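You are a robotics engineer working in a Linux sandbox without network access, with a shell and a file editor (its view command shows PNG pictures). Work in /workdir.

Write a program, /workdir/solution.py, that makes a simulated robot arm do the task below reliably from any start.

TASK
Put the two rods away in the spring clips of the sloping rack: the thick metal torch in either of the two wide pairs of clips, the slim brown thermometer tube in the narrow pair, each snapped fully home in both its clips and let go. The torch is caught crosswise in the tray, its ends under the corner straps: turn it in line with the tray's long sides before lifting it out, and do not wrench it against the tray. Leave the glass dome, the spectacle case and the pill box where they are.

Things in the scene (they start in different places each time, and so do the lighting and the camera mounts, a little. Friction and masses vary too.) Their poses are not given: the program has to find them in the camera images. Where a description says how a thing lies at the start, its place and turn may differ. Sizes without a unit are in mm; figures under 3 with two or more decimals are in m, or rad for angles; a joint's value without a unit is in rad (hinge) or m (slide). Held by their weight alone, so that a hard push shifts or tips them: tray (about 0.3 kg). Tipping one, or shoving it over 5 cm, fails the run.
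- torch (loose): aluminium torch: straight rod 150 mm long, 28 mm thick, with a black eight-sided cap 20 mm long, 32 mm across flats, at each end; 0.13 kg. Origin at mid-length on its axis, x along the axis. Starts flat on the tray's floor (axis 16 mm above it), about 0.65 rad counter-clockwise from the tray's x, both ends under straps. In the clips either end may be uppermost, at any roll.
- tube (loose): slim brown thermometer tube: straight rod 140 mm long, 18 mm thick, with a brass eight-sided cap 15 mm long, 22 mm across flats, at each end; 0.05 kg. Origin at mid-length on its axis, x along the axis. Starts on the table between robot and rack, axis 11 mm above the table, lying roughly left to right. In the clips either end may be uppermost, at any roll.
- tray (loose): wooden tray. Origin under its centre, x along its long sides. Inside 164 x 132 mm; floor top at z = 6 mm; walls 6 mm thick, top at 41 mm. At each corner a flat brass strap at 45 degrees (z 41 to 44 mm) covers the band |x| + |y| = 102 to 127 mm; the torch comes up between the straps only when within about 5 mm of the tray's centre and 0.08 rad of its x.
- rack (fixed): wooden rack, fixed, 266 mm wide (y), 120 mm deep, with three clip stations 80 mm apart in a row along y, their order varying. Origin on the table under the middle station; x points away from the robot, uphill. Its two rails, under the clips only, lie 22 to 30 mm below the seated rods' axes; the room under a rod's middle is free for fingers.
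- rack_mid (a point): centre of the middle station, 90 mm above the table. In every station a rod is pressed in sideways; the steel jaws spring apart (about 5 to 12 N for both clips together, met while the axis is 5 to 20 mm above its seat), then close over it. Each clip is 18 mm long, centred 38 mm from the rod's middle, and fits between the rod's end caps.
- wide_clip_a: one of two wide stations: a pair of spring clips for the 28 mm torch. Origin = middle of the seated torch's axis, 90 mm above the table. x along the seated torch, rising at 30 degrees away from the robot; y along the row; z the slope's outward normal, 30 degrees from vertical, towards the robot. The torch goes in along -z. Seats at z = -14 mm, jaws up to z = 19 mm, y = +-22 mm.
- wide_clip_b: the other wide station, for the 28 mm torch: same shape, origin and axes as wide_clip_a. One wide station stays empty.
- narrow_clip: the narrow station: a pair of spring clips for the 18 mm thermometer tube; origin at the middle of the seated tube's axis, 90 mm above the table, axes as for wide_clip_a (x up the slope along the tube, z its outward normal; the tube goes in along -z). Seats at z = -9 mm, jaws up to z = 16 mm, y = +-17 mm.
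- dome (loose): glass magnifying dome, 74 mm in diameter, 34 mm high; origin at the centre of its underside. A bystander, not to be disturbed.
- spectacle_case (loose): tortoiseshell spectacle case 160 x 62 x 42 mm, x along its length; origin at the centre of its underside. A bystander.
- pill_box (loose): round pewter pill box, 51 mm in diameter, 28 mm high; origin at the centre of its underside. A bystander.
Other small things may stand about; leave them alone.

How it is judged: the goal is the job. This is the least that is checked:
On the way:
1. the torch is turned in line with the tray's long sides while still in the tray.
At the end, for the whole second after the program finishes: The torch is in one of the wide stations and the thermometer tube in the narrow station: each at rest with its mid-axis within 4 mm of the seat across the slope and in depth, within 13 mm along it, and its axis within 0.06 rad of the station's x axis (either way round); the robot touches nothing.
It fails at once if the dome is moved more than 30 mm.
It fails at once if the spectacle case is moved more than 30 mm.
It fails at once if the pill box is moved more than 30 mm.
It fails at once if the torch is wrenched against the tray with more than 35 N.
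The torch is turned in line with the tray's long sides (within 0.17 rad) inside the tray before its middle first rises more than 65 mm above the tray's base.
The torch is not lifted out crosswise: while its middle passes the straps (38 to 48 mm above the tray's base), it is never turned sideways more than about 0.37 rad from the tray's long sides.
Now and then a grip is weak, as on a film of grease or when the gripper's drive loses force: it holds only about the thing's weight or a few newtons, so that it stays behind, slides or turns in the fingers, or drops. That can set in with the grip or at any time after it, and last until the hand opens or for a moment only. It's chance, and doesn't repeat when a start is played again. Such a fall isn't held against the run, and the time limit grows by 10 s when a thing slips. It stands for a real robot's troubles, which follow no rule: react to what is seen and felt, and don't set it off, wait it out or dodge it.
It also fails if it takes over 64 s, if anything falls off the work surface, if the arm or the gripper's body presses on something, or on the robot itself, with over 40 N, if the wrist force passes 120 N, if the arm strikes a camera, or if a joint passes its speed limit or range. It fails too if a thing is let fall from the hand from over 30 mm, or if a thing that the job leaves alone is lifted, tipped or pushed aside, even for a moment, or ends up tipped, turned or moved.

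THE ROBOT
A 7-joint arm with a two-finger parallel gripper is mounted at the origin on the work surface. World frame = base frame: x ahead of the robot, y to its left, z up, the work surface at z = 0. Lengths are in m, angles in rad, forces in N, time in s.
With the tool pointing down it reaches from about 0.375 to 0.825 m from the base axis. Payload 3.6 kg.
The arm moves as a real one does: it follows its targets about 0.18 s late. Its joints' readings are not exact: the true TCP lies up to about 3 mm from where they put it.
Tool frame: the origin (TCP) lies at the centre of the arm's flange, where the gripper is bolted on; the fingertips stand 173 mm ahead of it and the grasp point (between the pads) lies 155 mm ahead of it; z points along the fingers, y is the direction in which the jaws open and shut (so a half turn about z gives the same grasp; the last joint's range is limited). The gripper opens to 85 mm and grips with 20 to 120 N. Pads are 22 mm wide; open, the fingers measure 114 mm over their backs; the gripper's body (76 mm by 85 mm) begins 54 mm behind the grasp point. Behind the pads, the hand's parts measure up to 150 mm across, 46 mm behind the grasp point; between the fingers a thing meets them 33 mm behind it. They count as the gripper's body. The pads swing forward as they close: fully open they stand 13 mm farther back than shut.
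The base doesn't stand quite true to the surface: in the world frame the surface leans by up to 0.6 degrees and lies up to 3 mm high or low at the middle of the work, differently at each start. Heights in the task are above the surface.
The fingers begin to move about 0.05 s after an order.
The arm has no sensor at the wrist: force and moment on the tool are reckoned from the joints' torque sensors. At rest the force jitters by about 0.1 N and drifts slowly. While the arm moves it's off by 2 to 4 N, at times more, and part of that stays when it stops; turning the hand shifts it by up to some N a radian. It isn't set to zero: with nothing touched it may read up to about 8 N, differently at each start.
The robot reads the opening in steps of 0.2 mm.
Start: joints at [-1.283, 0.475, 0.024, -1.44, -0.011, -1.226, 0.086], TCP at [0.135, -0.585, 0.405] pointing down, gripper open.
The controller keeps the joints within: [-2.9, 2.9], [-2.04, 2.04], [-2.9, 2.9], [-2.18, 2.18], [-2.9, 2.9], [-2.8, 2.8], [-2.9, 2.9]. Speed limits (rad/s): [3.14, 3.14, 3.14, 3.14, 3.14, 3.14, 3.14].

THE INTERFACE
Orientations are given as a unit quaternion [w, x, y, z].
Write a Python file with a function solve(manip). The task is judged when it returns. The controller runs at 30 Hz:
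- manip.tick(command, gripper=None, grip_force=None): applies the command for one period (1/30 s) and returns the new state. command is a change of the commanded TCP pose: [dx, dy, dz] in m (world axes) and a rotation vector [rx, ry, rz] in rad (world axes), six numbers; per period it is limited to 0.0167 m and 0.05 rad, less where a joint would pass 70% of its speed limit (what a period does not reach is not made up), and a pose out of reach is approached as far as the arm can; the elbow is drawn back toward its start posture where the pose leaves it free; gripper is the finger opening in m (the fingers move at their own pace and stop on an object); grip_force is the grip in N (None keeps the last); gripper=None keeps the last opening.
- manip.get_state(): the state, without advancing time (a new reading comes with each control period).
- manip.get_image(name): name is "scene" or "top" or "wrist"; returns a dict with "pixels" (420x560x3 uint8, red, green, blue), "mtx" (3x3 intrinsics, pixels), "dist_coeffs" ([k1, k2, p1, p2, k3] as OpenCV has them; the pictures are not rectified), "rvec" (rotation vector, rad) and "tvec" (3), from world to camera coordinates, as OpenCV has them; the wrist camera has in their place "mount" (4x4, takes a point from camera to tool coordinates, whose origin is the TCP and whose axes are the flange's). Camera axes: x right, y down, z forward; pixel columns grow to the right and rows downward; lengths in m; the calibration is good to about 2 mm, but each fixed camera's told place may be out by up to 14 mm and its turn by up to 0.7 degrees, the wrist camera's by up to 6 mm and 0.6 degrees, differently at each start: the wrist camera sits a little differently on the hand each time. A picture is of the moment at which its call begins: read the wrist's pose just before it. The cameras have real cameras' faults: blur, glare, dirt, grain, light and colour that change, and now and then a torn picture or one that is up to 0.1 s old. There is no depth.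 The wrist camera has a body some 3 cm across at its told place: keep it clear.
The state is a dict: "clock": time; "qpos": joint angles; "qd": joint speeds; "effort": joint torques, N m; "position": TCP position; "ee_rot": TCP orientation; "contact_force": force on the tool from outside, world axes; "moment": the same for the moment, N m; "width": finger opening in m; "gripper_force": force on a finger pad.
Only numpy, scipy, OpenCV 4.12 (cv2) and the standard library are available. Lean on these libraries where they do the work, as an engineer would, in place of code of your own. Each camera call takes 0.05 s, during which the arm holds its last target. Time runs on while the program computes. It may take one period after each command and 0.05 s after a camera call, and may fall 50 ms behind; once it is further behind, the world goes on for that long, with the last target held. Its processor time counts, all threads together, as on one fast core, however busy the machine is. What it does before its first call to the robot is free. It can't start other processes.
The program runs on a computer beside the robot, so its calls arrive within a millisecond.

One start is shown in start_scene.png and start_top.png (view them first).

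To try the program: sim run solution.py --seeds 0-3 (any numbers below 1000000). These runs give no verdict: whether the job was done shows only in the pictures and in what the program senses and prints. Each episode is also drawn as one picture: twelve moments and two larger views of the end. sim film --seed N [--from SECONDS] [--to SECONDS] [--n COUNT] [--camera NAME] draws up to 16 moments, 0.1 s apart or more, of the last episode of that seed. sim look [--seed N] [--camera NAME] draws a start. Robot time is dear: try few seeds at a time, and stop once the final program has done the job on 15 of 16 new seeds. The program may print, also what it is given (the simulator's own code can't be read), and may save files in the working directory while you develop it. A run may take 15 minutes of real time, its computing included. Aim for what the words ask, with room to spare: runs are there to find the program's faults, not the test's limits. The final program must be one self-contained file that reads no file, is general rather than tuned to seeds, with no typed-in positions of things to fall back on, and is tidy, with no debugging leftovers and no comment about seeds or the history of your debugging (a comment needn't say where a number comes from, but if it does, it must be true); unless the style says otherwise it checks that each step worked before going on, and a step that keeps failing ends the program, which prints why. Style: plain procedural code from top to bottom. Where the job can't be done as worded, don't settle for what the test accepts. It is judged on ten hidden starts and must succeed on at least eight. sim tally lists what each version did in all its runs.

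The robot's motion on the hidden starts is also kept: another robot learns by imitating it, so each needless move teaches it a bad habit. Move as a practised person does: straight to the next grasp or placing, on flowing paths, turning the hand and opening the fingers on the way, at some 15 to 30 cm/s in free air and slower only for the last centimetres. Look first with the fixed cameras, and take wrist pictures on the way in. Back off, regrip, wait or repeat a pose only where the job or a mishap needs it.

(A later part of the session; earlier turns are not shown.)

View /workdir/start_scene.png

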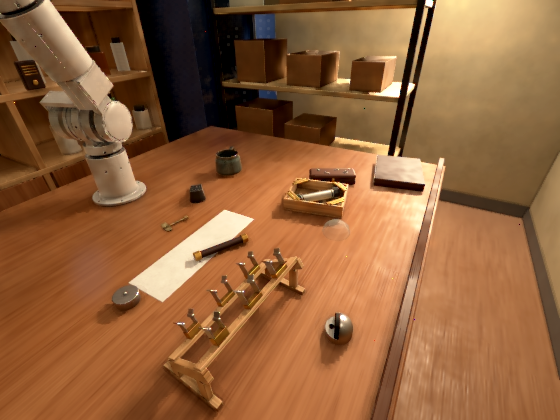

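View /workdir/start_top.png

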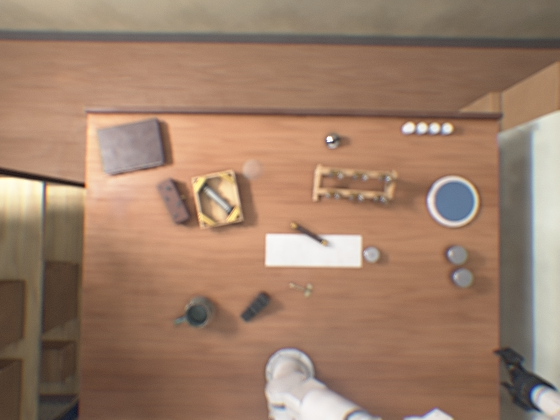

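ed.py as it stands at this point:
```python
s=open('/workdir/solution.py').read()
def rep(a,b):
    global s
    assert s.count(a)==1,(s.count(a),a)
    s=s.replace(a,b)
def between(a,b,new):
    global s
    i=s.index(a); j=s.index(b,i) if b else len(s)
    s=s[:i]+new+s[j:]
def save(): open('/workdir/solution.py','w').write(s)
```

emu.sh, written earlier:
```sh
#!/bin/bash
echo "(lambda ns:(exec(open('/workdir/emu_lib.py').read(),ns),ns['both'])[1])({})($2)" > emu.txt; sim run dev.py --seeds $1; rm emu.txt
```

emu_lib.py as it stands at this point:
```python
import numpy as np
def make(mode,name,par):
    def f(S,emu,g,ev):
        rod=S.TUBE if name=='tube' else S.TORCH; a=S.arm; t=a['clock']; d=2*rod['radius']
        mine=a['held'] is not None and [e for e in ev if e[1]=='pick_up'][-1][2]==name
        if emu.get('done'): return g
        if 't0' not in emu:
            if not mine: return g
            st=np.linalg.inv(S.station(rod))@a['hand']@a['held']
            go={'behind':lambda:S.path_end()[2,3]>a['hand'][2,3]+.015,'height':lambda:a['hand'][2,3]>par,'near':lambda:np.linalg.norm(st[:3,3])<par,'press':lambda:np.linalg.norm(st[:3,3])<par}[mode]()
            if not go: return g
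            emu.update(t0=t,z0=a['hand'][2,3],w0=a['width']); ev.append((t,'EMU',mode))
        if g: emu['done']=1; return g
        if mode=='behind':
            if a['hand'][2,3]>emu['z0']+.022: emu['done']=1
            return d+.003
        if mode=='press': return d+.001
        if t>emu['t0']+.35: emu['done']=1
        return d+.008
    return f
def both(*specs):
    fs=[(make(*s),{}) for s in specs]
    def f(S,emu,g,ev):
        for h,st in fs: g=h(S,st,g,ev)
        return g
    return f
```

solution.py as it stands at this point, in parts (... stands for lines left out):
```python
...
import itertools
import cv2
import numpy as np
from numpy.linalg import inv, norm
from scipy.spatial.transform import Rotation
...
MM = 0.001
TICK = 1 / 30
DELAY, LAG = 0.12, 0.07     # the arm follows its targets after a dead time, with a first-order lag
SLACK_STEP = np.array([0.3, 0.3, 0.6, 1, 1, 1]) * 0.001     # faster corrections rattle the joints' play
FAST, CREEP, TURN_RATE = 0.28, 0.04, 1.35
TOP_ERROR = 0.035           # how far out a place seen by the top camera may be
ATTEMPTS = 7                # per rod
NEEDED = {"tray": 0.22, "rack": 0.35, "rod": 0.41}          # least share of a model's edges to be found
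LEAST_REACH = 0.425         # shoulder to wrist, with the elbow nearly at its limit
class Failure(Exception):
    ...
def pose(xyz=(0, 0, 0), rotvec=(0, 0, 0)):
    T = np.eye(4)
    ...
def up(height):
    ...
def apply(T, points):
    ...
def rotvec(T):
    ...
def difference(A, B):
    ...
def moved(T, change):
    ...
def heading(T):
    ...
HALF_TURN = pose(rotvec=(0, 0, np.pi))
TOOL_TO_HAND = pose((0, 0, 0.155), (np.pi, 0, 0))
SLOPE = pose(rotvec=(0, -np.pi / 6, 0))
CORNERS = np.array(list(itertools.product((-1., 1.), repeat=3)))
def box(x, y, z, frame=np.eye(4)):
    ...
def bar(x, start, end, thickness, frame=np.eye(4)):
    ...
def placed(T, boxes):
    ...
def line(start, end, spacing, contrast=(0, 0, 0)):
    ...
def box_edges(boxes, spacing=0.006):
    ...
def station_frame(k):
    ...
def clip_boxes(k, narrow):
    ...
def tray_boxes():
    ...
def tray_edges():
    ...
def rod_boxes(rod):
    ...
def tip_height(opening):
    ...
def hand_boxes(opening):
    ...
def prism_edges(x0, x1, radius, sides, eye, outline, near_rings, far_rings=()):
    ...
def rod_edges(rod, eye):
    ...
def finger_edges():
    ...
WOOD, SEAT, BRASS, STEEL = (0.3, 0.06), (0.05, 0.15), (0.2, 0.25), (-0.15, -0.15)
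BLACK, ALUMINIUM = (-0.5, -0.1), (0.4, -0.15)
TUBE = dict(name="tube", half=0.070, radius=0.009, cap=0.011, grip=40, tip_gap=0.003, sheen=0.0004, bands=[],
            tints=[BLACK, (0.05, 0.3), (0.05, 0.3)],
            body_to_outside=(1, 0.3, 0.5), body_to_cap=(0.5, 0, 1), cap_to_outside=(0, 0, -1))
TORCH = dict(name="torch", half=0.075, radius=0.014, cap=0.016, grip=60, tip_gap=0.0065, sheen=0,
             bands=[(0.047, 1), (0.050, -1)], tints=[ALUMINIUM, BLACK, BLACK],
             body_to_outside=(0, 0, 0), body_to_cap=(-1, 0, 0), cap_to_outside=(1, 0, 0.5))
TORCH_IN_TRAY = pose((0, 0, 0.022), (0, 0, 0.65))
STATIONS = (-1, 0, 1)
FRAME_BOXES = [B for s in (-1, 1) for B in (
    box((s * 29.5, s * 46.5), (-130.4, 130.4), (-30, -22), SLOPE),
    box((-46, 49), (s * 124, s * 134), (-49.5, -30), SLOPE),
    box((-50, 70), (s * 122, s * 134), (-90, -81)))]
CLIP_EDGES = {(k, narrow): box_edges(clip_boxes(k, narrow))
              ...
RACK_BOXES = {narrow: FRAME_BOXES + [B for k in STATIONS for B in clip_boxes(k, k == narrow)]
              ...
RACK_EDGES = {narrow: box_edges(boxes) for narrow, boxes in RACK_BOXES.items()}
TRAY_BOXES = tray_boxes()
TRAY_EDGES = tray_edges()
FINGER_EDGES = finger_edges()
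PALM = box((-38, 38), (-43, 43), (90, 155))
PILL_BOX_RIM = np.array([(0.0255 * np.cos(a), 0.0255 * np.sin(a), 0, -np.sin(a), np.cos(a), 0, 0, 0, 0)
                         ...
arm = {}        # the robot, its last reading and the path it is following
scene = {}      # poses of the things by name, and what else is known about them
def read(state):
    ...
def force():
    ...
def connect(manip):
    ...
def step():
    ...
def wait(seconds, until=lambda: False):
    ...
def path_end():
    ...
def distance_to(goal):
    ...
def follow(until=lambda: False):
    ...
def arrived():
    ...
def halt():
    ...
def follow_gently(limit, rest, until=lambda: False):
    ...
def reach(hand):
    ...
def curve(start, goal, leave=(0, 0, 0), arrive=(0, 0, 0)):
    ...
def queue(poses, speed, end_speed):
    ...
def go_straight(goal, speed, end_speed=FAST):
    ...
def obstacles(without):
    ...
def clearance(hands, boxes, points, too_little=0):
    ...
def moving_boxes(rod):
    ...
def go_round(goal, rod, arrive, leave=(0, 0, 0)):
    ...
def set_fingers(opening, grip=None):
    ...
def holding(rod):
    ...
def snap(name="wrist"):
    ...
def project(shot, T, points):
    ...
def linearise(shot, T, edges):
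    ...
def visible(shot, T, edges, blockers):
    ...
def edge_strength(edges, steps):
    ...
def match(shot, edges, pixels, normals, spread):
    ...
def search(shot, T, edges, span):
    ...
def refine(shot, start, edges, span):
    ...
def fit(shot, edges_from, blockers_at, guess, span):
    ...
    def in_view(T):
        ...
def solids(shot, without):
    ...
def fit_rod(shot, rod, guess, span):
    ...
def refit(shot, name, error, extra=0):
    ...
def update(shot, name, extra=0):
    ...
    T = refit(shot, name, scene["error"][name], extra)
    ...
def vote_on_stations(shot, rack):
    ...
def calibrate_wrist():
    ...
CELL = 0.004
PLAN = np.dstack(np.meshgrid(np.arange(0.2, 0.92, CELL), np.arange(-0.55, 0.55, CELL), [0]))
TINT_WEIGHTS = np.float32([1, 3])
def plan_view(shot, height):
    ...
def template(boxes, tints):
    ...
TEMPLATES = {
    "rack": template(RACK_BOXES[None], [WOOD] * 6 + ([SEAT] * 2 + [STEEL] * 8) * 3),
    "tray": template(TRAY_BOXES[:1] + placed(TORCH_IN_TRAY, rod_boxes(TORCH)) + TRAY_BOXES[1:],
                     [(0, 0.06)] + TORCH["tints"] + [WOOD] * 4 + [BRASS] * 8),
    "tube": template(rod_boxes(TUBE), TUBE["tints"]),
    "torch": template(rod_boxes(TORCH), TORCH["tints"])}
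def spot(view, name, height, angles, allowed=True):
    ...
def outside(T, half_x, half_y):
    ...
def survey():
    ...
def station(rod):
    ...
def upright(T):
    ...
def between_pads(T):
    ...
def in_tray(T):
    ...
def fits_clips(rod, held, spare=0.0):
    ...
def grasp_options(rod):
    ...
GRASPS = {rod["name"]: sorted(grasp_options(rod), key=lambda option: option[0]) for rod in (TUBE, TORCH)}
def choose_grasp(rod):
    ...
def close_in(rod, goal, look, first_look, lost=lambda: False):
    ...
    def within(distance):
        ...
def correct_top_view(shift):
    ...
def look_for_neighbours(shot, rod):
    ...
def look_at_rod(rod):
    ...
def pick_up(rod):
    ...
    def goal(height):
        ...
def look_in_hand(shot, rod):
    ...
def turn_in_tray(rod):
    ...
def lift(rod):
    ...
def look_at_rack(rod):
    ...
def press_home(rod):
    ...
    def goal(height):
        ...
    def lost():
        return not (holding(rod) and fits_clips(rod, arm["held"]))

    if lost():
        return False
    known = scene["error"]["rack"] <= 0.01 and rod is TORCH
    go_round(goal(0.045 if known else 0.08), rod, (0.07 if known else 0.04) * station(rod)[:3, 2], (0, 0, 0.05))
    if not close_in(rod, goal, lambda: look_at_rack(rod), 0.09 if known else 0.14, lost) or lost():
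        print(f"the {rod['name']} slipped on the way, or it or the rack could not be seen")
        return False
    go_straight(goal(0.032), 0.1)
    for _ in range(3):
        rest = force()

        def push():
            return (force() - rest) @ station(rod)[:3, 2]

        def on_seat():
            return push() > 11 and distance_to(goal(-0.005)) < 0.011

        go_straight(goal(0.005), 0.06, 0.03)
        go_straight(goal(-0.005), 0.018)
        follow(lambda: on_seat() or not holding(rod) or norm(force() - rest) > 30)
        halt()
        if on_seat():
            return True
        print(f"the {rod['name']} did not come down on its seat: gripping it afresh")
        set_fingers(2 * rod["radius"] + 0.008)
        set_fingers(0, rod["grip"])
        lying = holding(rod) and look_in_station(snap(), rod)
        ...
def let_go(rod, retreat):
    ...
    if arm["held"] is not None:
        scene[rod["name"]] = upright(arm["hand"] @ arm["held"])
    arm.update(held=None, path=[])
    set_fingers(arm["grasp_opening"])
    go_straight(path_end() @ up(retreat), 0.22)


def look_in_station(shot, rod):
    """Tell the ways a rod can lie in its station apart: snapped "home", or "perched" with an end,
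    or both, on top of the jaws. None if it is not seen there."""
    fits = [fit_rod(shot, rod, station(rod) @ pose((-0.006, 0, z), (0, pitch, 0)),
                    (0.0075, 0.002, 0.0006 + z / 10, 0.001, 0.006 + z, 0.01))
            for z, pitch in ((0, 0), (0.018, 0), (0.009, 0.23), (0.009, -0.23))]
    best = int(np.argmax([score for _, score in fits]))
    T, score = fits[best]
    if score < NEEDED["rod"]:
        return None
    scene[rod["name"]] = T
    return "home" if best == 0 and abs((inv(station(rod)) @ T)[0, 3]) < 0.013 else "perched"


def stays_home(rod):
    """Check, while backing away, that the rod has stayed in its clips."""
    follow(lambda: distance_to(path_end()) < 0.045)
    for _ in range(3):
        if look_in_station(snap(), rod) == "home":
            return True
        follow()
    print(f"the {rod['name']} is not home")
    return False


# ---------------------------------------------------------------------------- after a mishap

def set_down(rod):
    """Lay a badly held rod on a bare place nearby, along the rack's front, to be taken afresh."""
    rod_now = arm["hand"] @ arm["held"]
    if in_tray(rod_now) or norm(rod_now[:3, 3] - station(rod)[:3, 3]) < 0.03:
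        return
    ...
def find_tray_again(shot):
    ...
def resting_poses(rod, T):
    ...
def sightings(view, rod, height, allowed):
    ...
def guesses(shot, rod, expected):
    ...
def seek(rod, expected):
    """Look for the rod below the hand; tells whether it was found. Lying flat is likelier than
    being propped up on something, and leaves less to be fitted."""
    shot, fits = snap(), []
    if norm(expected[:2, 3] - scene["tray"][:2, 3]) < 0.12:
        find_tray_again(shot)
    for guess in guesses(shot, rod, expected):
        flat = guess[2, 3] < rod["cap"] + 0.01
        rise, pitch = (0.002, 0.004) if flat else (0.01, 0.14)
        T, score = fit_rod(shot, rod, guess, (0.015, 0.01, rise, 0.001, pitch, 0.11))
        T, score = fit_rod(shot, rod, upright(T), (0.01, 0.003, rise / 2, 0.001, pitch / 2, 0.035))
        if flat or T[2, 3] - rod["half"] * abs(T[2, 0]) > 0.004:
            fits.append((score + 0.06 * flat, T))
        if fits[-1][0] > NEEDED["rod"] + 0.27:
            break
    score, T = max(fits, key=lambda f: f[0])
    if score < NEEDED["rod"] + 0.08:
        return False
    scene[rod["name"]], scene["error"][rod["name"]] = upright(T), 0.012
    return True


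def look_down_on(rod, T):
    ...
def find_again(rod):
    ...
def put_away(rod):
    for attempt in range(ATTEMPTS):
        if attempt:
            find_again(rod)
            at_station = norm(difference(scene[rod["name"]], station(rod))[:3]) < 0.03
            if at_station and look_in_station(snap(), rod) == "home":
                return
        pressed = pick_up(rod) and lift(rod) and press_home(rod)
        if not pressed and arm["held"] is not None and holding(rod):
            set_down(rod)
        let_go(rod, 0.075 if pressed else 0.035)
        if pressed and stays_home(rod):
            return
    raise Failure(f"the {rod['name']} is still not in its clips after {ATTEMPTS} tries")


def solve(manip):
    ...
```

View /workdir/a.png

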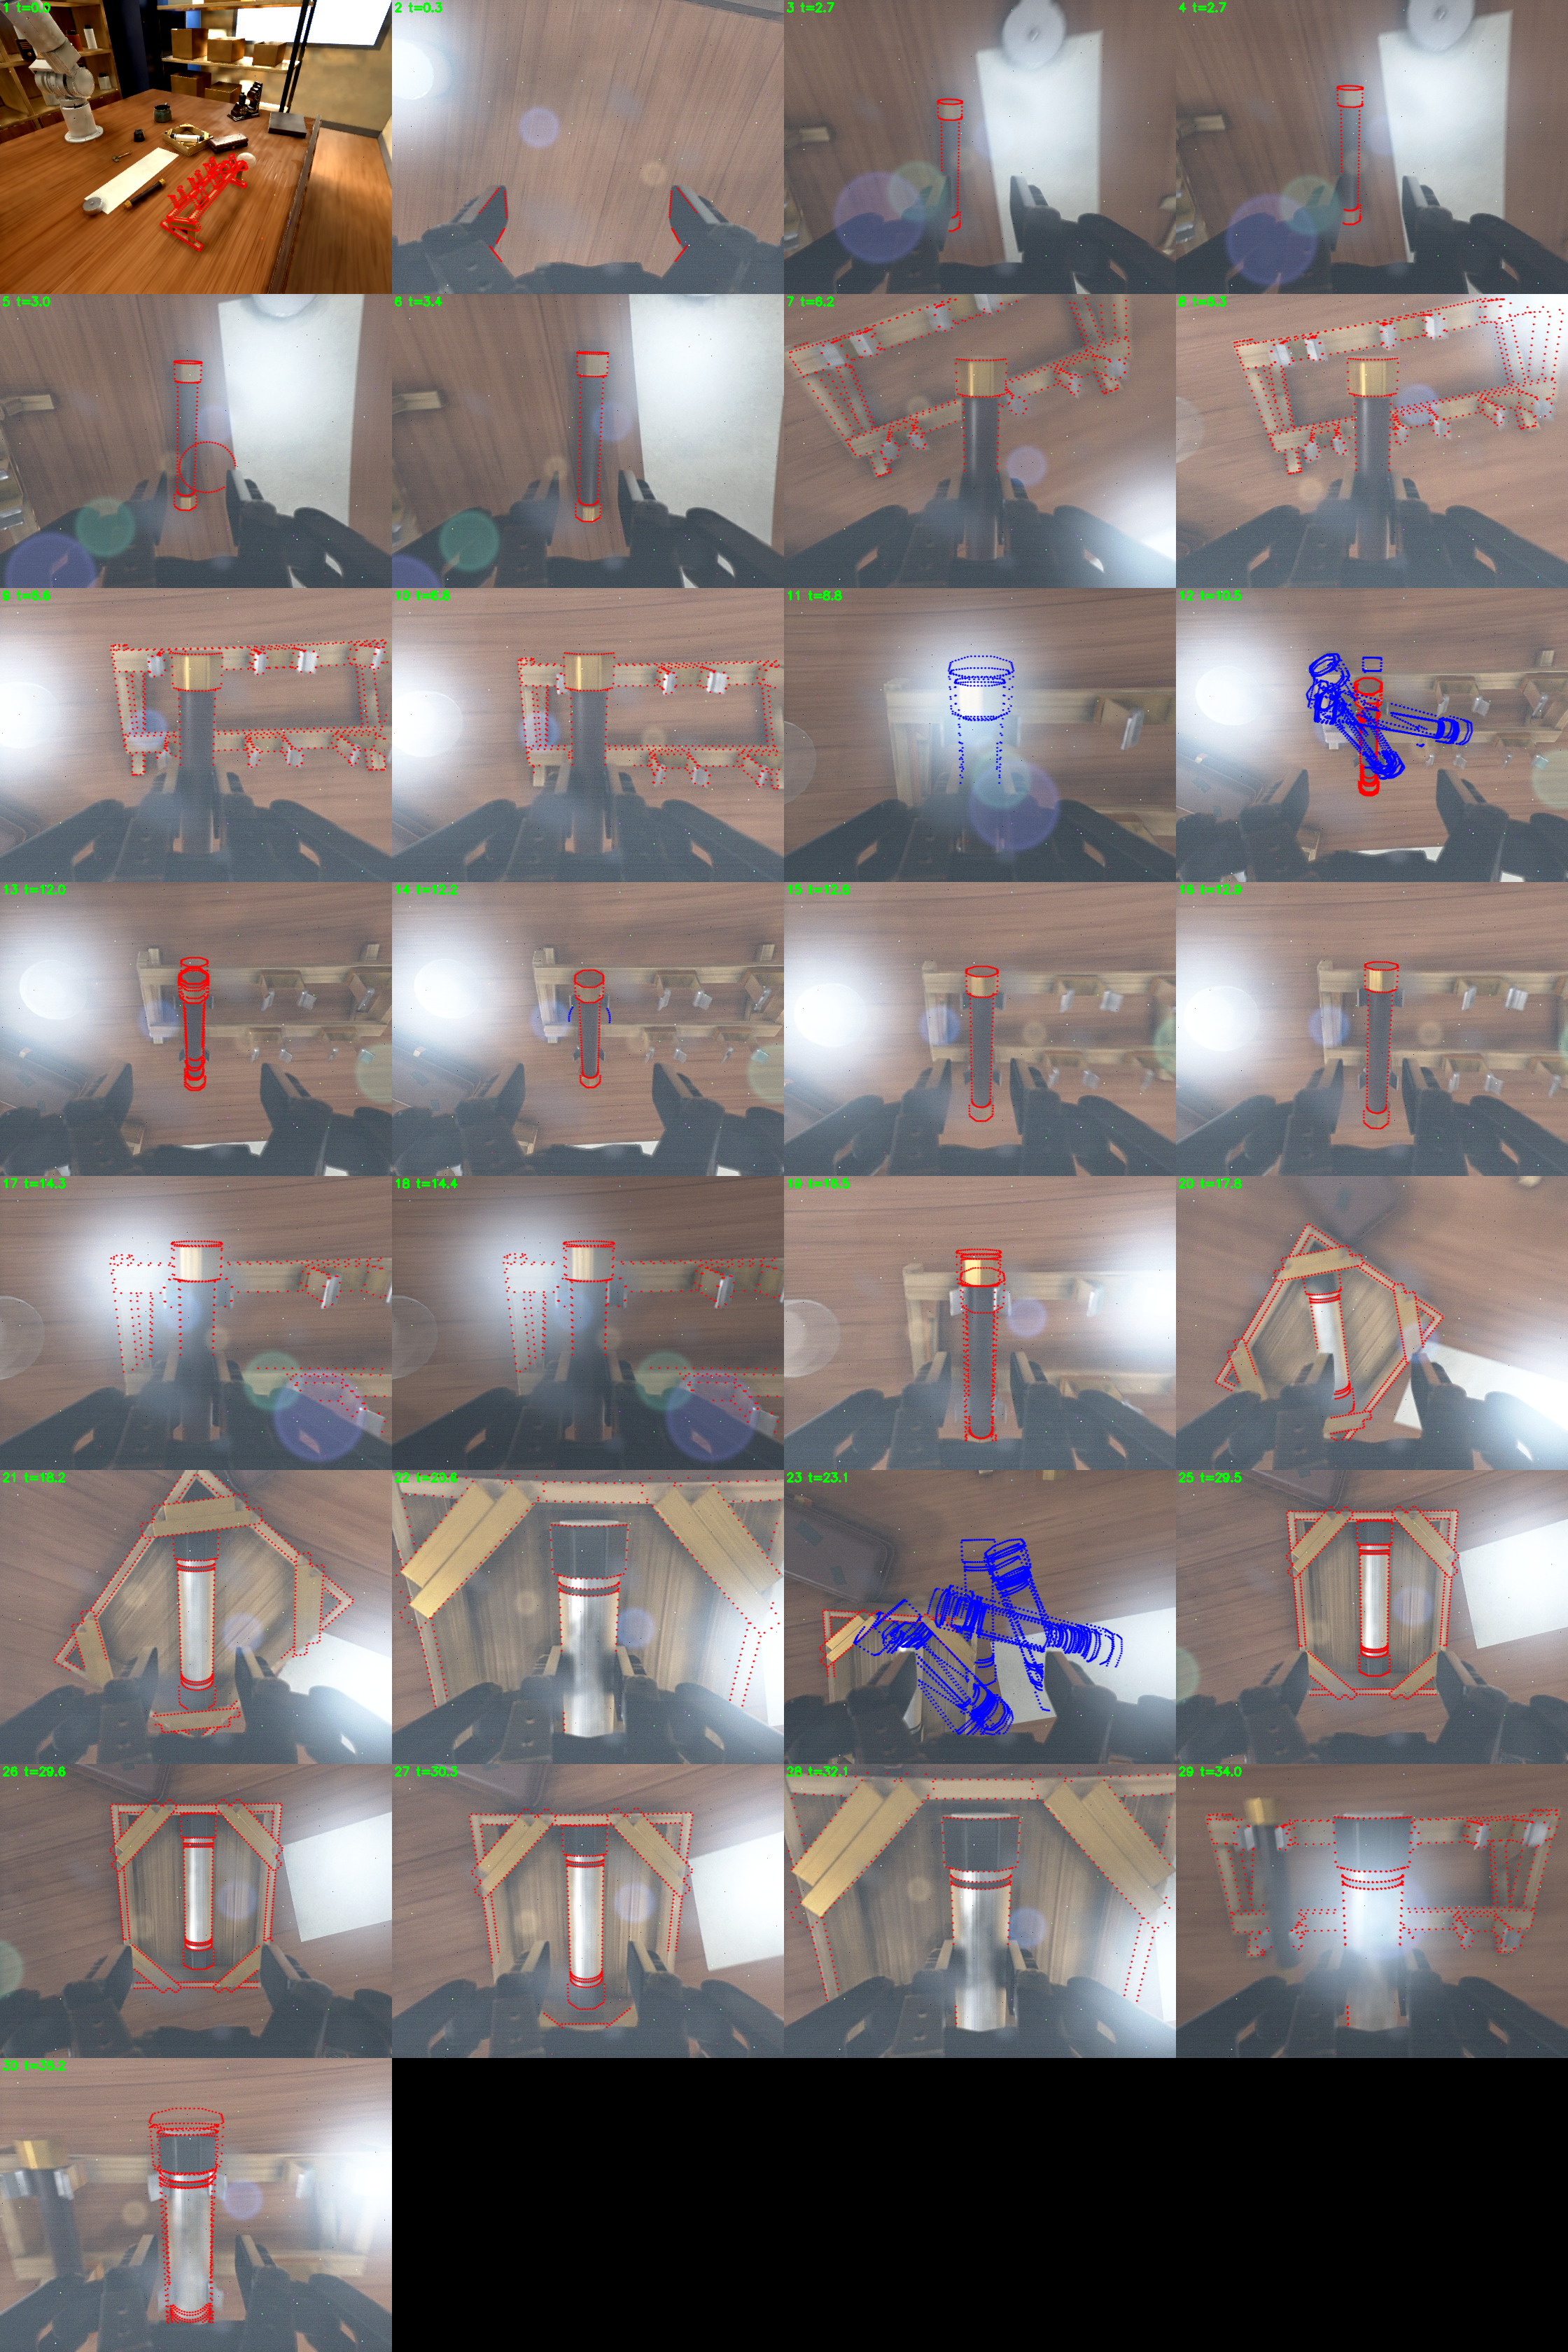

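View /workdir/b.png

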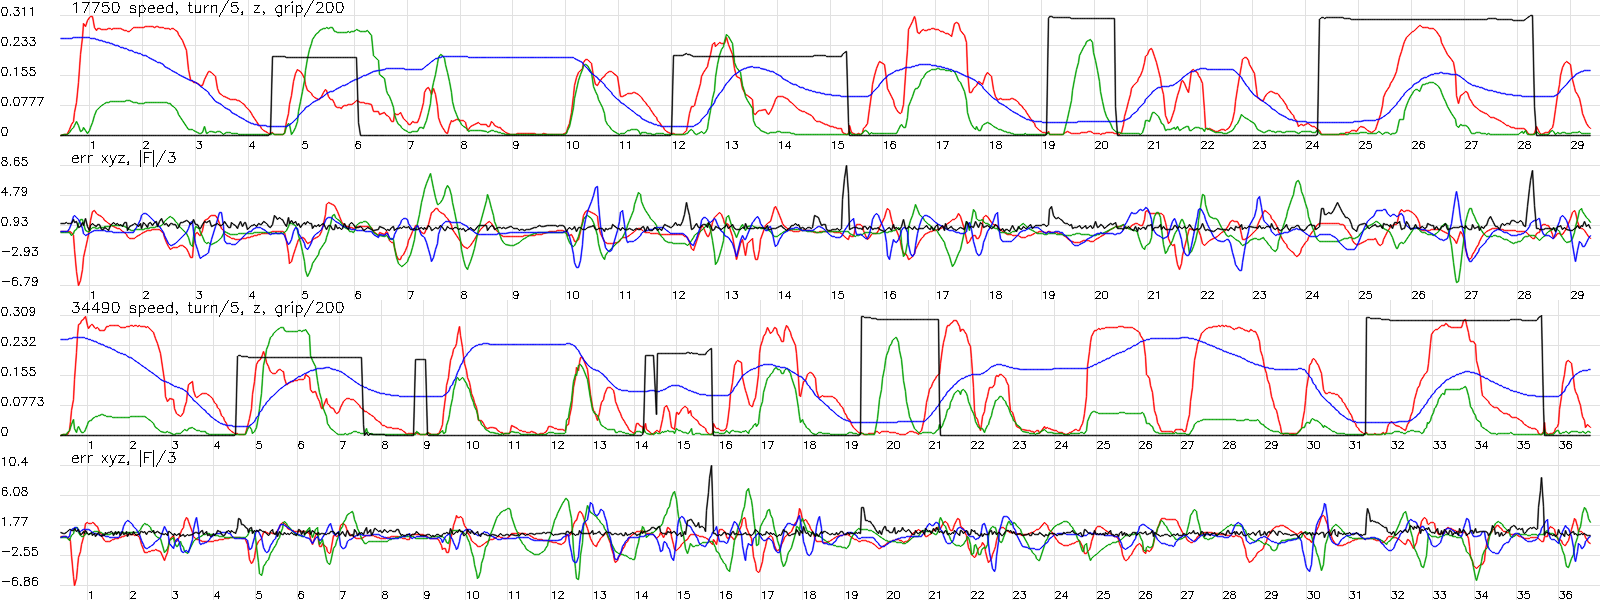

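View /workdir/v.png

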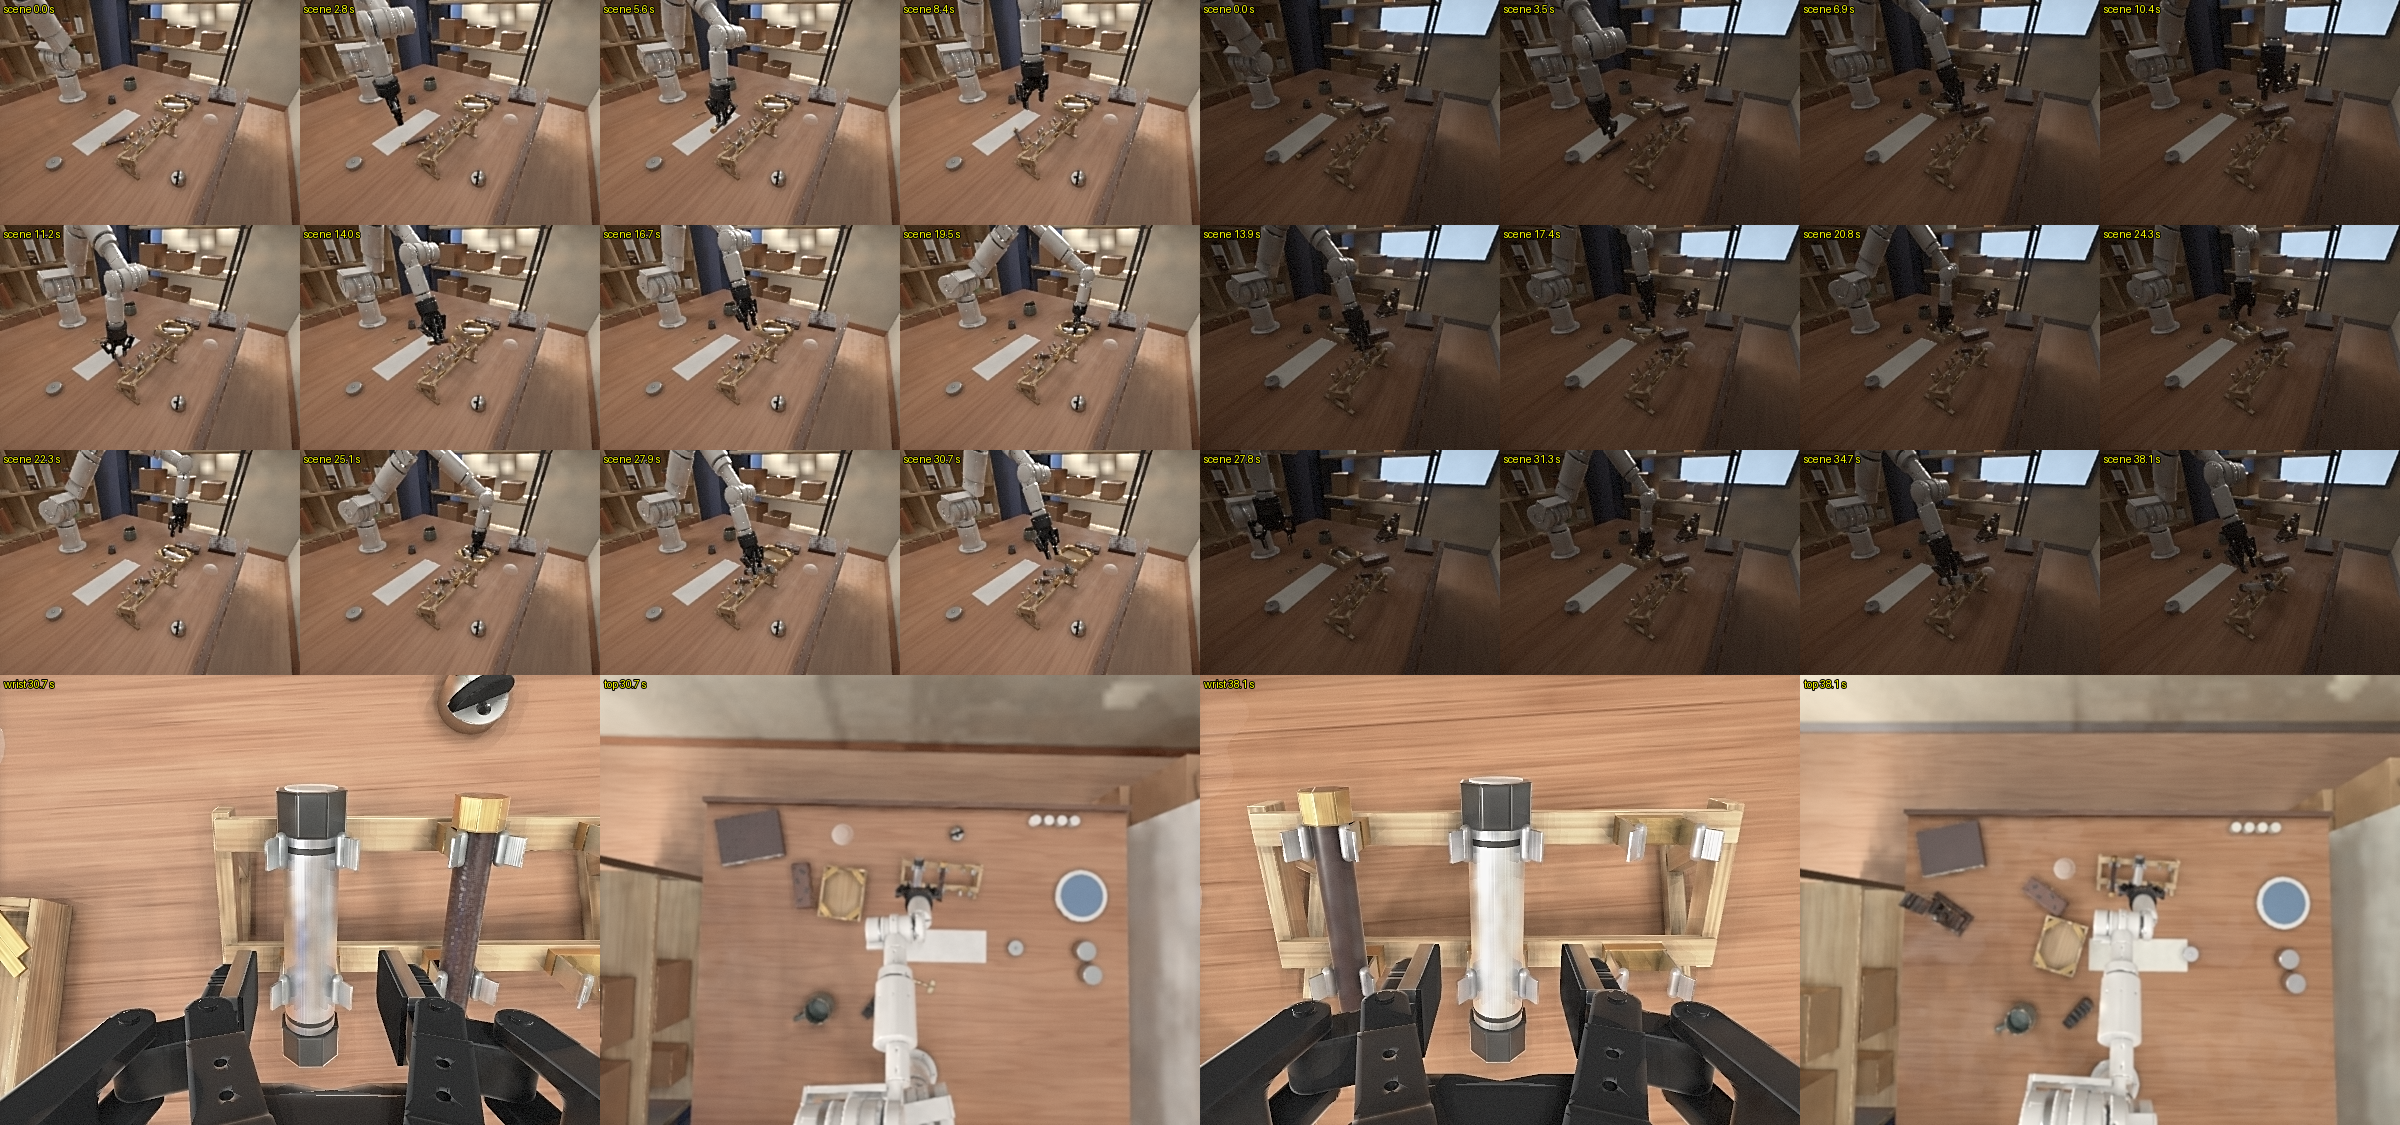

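```bash
cd /workdir && cat > e5.py <<'E'
from ed import *
between('def look_in_station','def stays_home','''def look_in_station(rod):
    """Tell the ways a rod can lie in its station apart: snapped "home", or "perched" with an end,
    or both, on top of the jaws. None if it is not seen there."""
    for _ in range(3):
        shot = snap()
        fits = [fit_rod(shot, rod, station(rod) @ pose((-0.006, 0, z), (0, pitch, 0)),
                        (0.0075, 0.002, 0.0006 + z / 10, 0.001, 0.006 + z, 0.01))
                for z, pitch in ((0, 0), (0.018, 0), (0.009, 0.23), (0.009, -0.23))]
        best = int(np.argmax([score for _, score in fits]))
        T, score = fits[best]
        if score > NEEDED["rod"]:
            scene[rod["name"]], scene["error"][rod["name"]] = T, 0.012
            return "home" if best == 0 and abs((inv(station(rod)) @ T)[0, 3]) < 0.013 else "perched"
    return None


''')
between('def stays_home','# ---------------------------------------------------------------------------- after a mishap','''def stays_home(rod):
    """Check, while backing away, that the rod has stayed in its clips."""
    follow(lambda: distance_to(path_end()) < 0.045)
    for _ in range(2):
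        if look_in_station(rod) == "home":
            return True
        follow()
    print(f"the {rod['name']} is not home")
    return False


''')
rep('holding(rod) and look_in_station(snap(), rod)','holding(rod) and look_in_station(rod)')
rep('at_station and look_in_station(snap(), rod)','at_station and look_in_station(rod)')
rep('NEEDED["rod"] + 0.27','NEEDED["rod"] + 0.2')
save()
E
python e5.py; sed -i "s/emu\['t0'\]+.35/emu['t0']+.2/" emu_lib.py
./emu.sh 29 "('near','tube',.065),('near','torch',.13)"; ./emu.sh 30 "('height','tube',.09),('near','torch',.075)"
```

```text
seed 29: ran (37.93 s, 0.62 s of it while the program computed)
  peaks (forces smoothed over 0.04 s; joint_speed as a share of its limit): {'wrist_N': 28.08, 'joint_speed': 0.53}
  printed:
    the tube did not come down on its seat: gripping it afresh
    the tube is home
    the torch slipped on the way, or it or the rack could not be seen
    the torch slipped on the way, or it or the rack could not be seen
    the torch is home
    log 28004 clock 36.6 votes {-1: -0.54, 0: -0.05, 1: -0.63}
seed 29 drawn, picture: /workdir/pics/film_39_29.png
1 run
seed 30: ran (33.67 s, 0.77 s of it while the program computed)
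  peaks (forces smoothed over 0.04 s; joint_speed as a share of its limit): {'wrist_N': 32.68, 'joint_speed': 0.64}
  printed:
    the tube slipped on the way, or it or the rack could not be seen
    the tube is home
    the torch is not home
    the torch is home
    log 61432 clock 32.3 votes {-1: -0.55, 0: -0.55, 1: 0.32}
seed 30 drawn, picture: /workdir/pics/film_40_30.png
1 run
```

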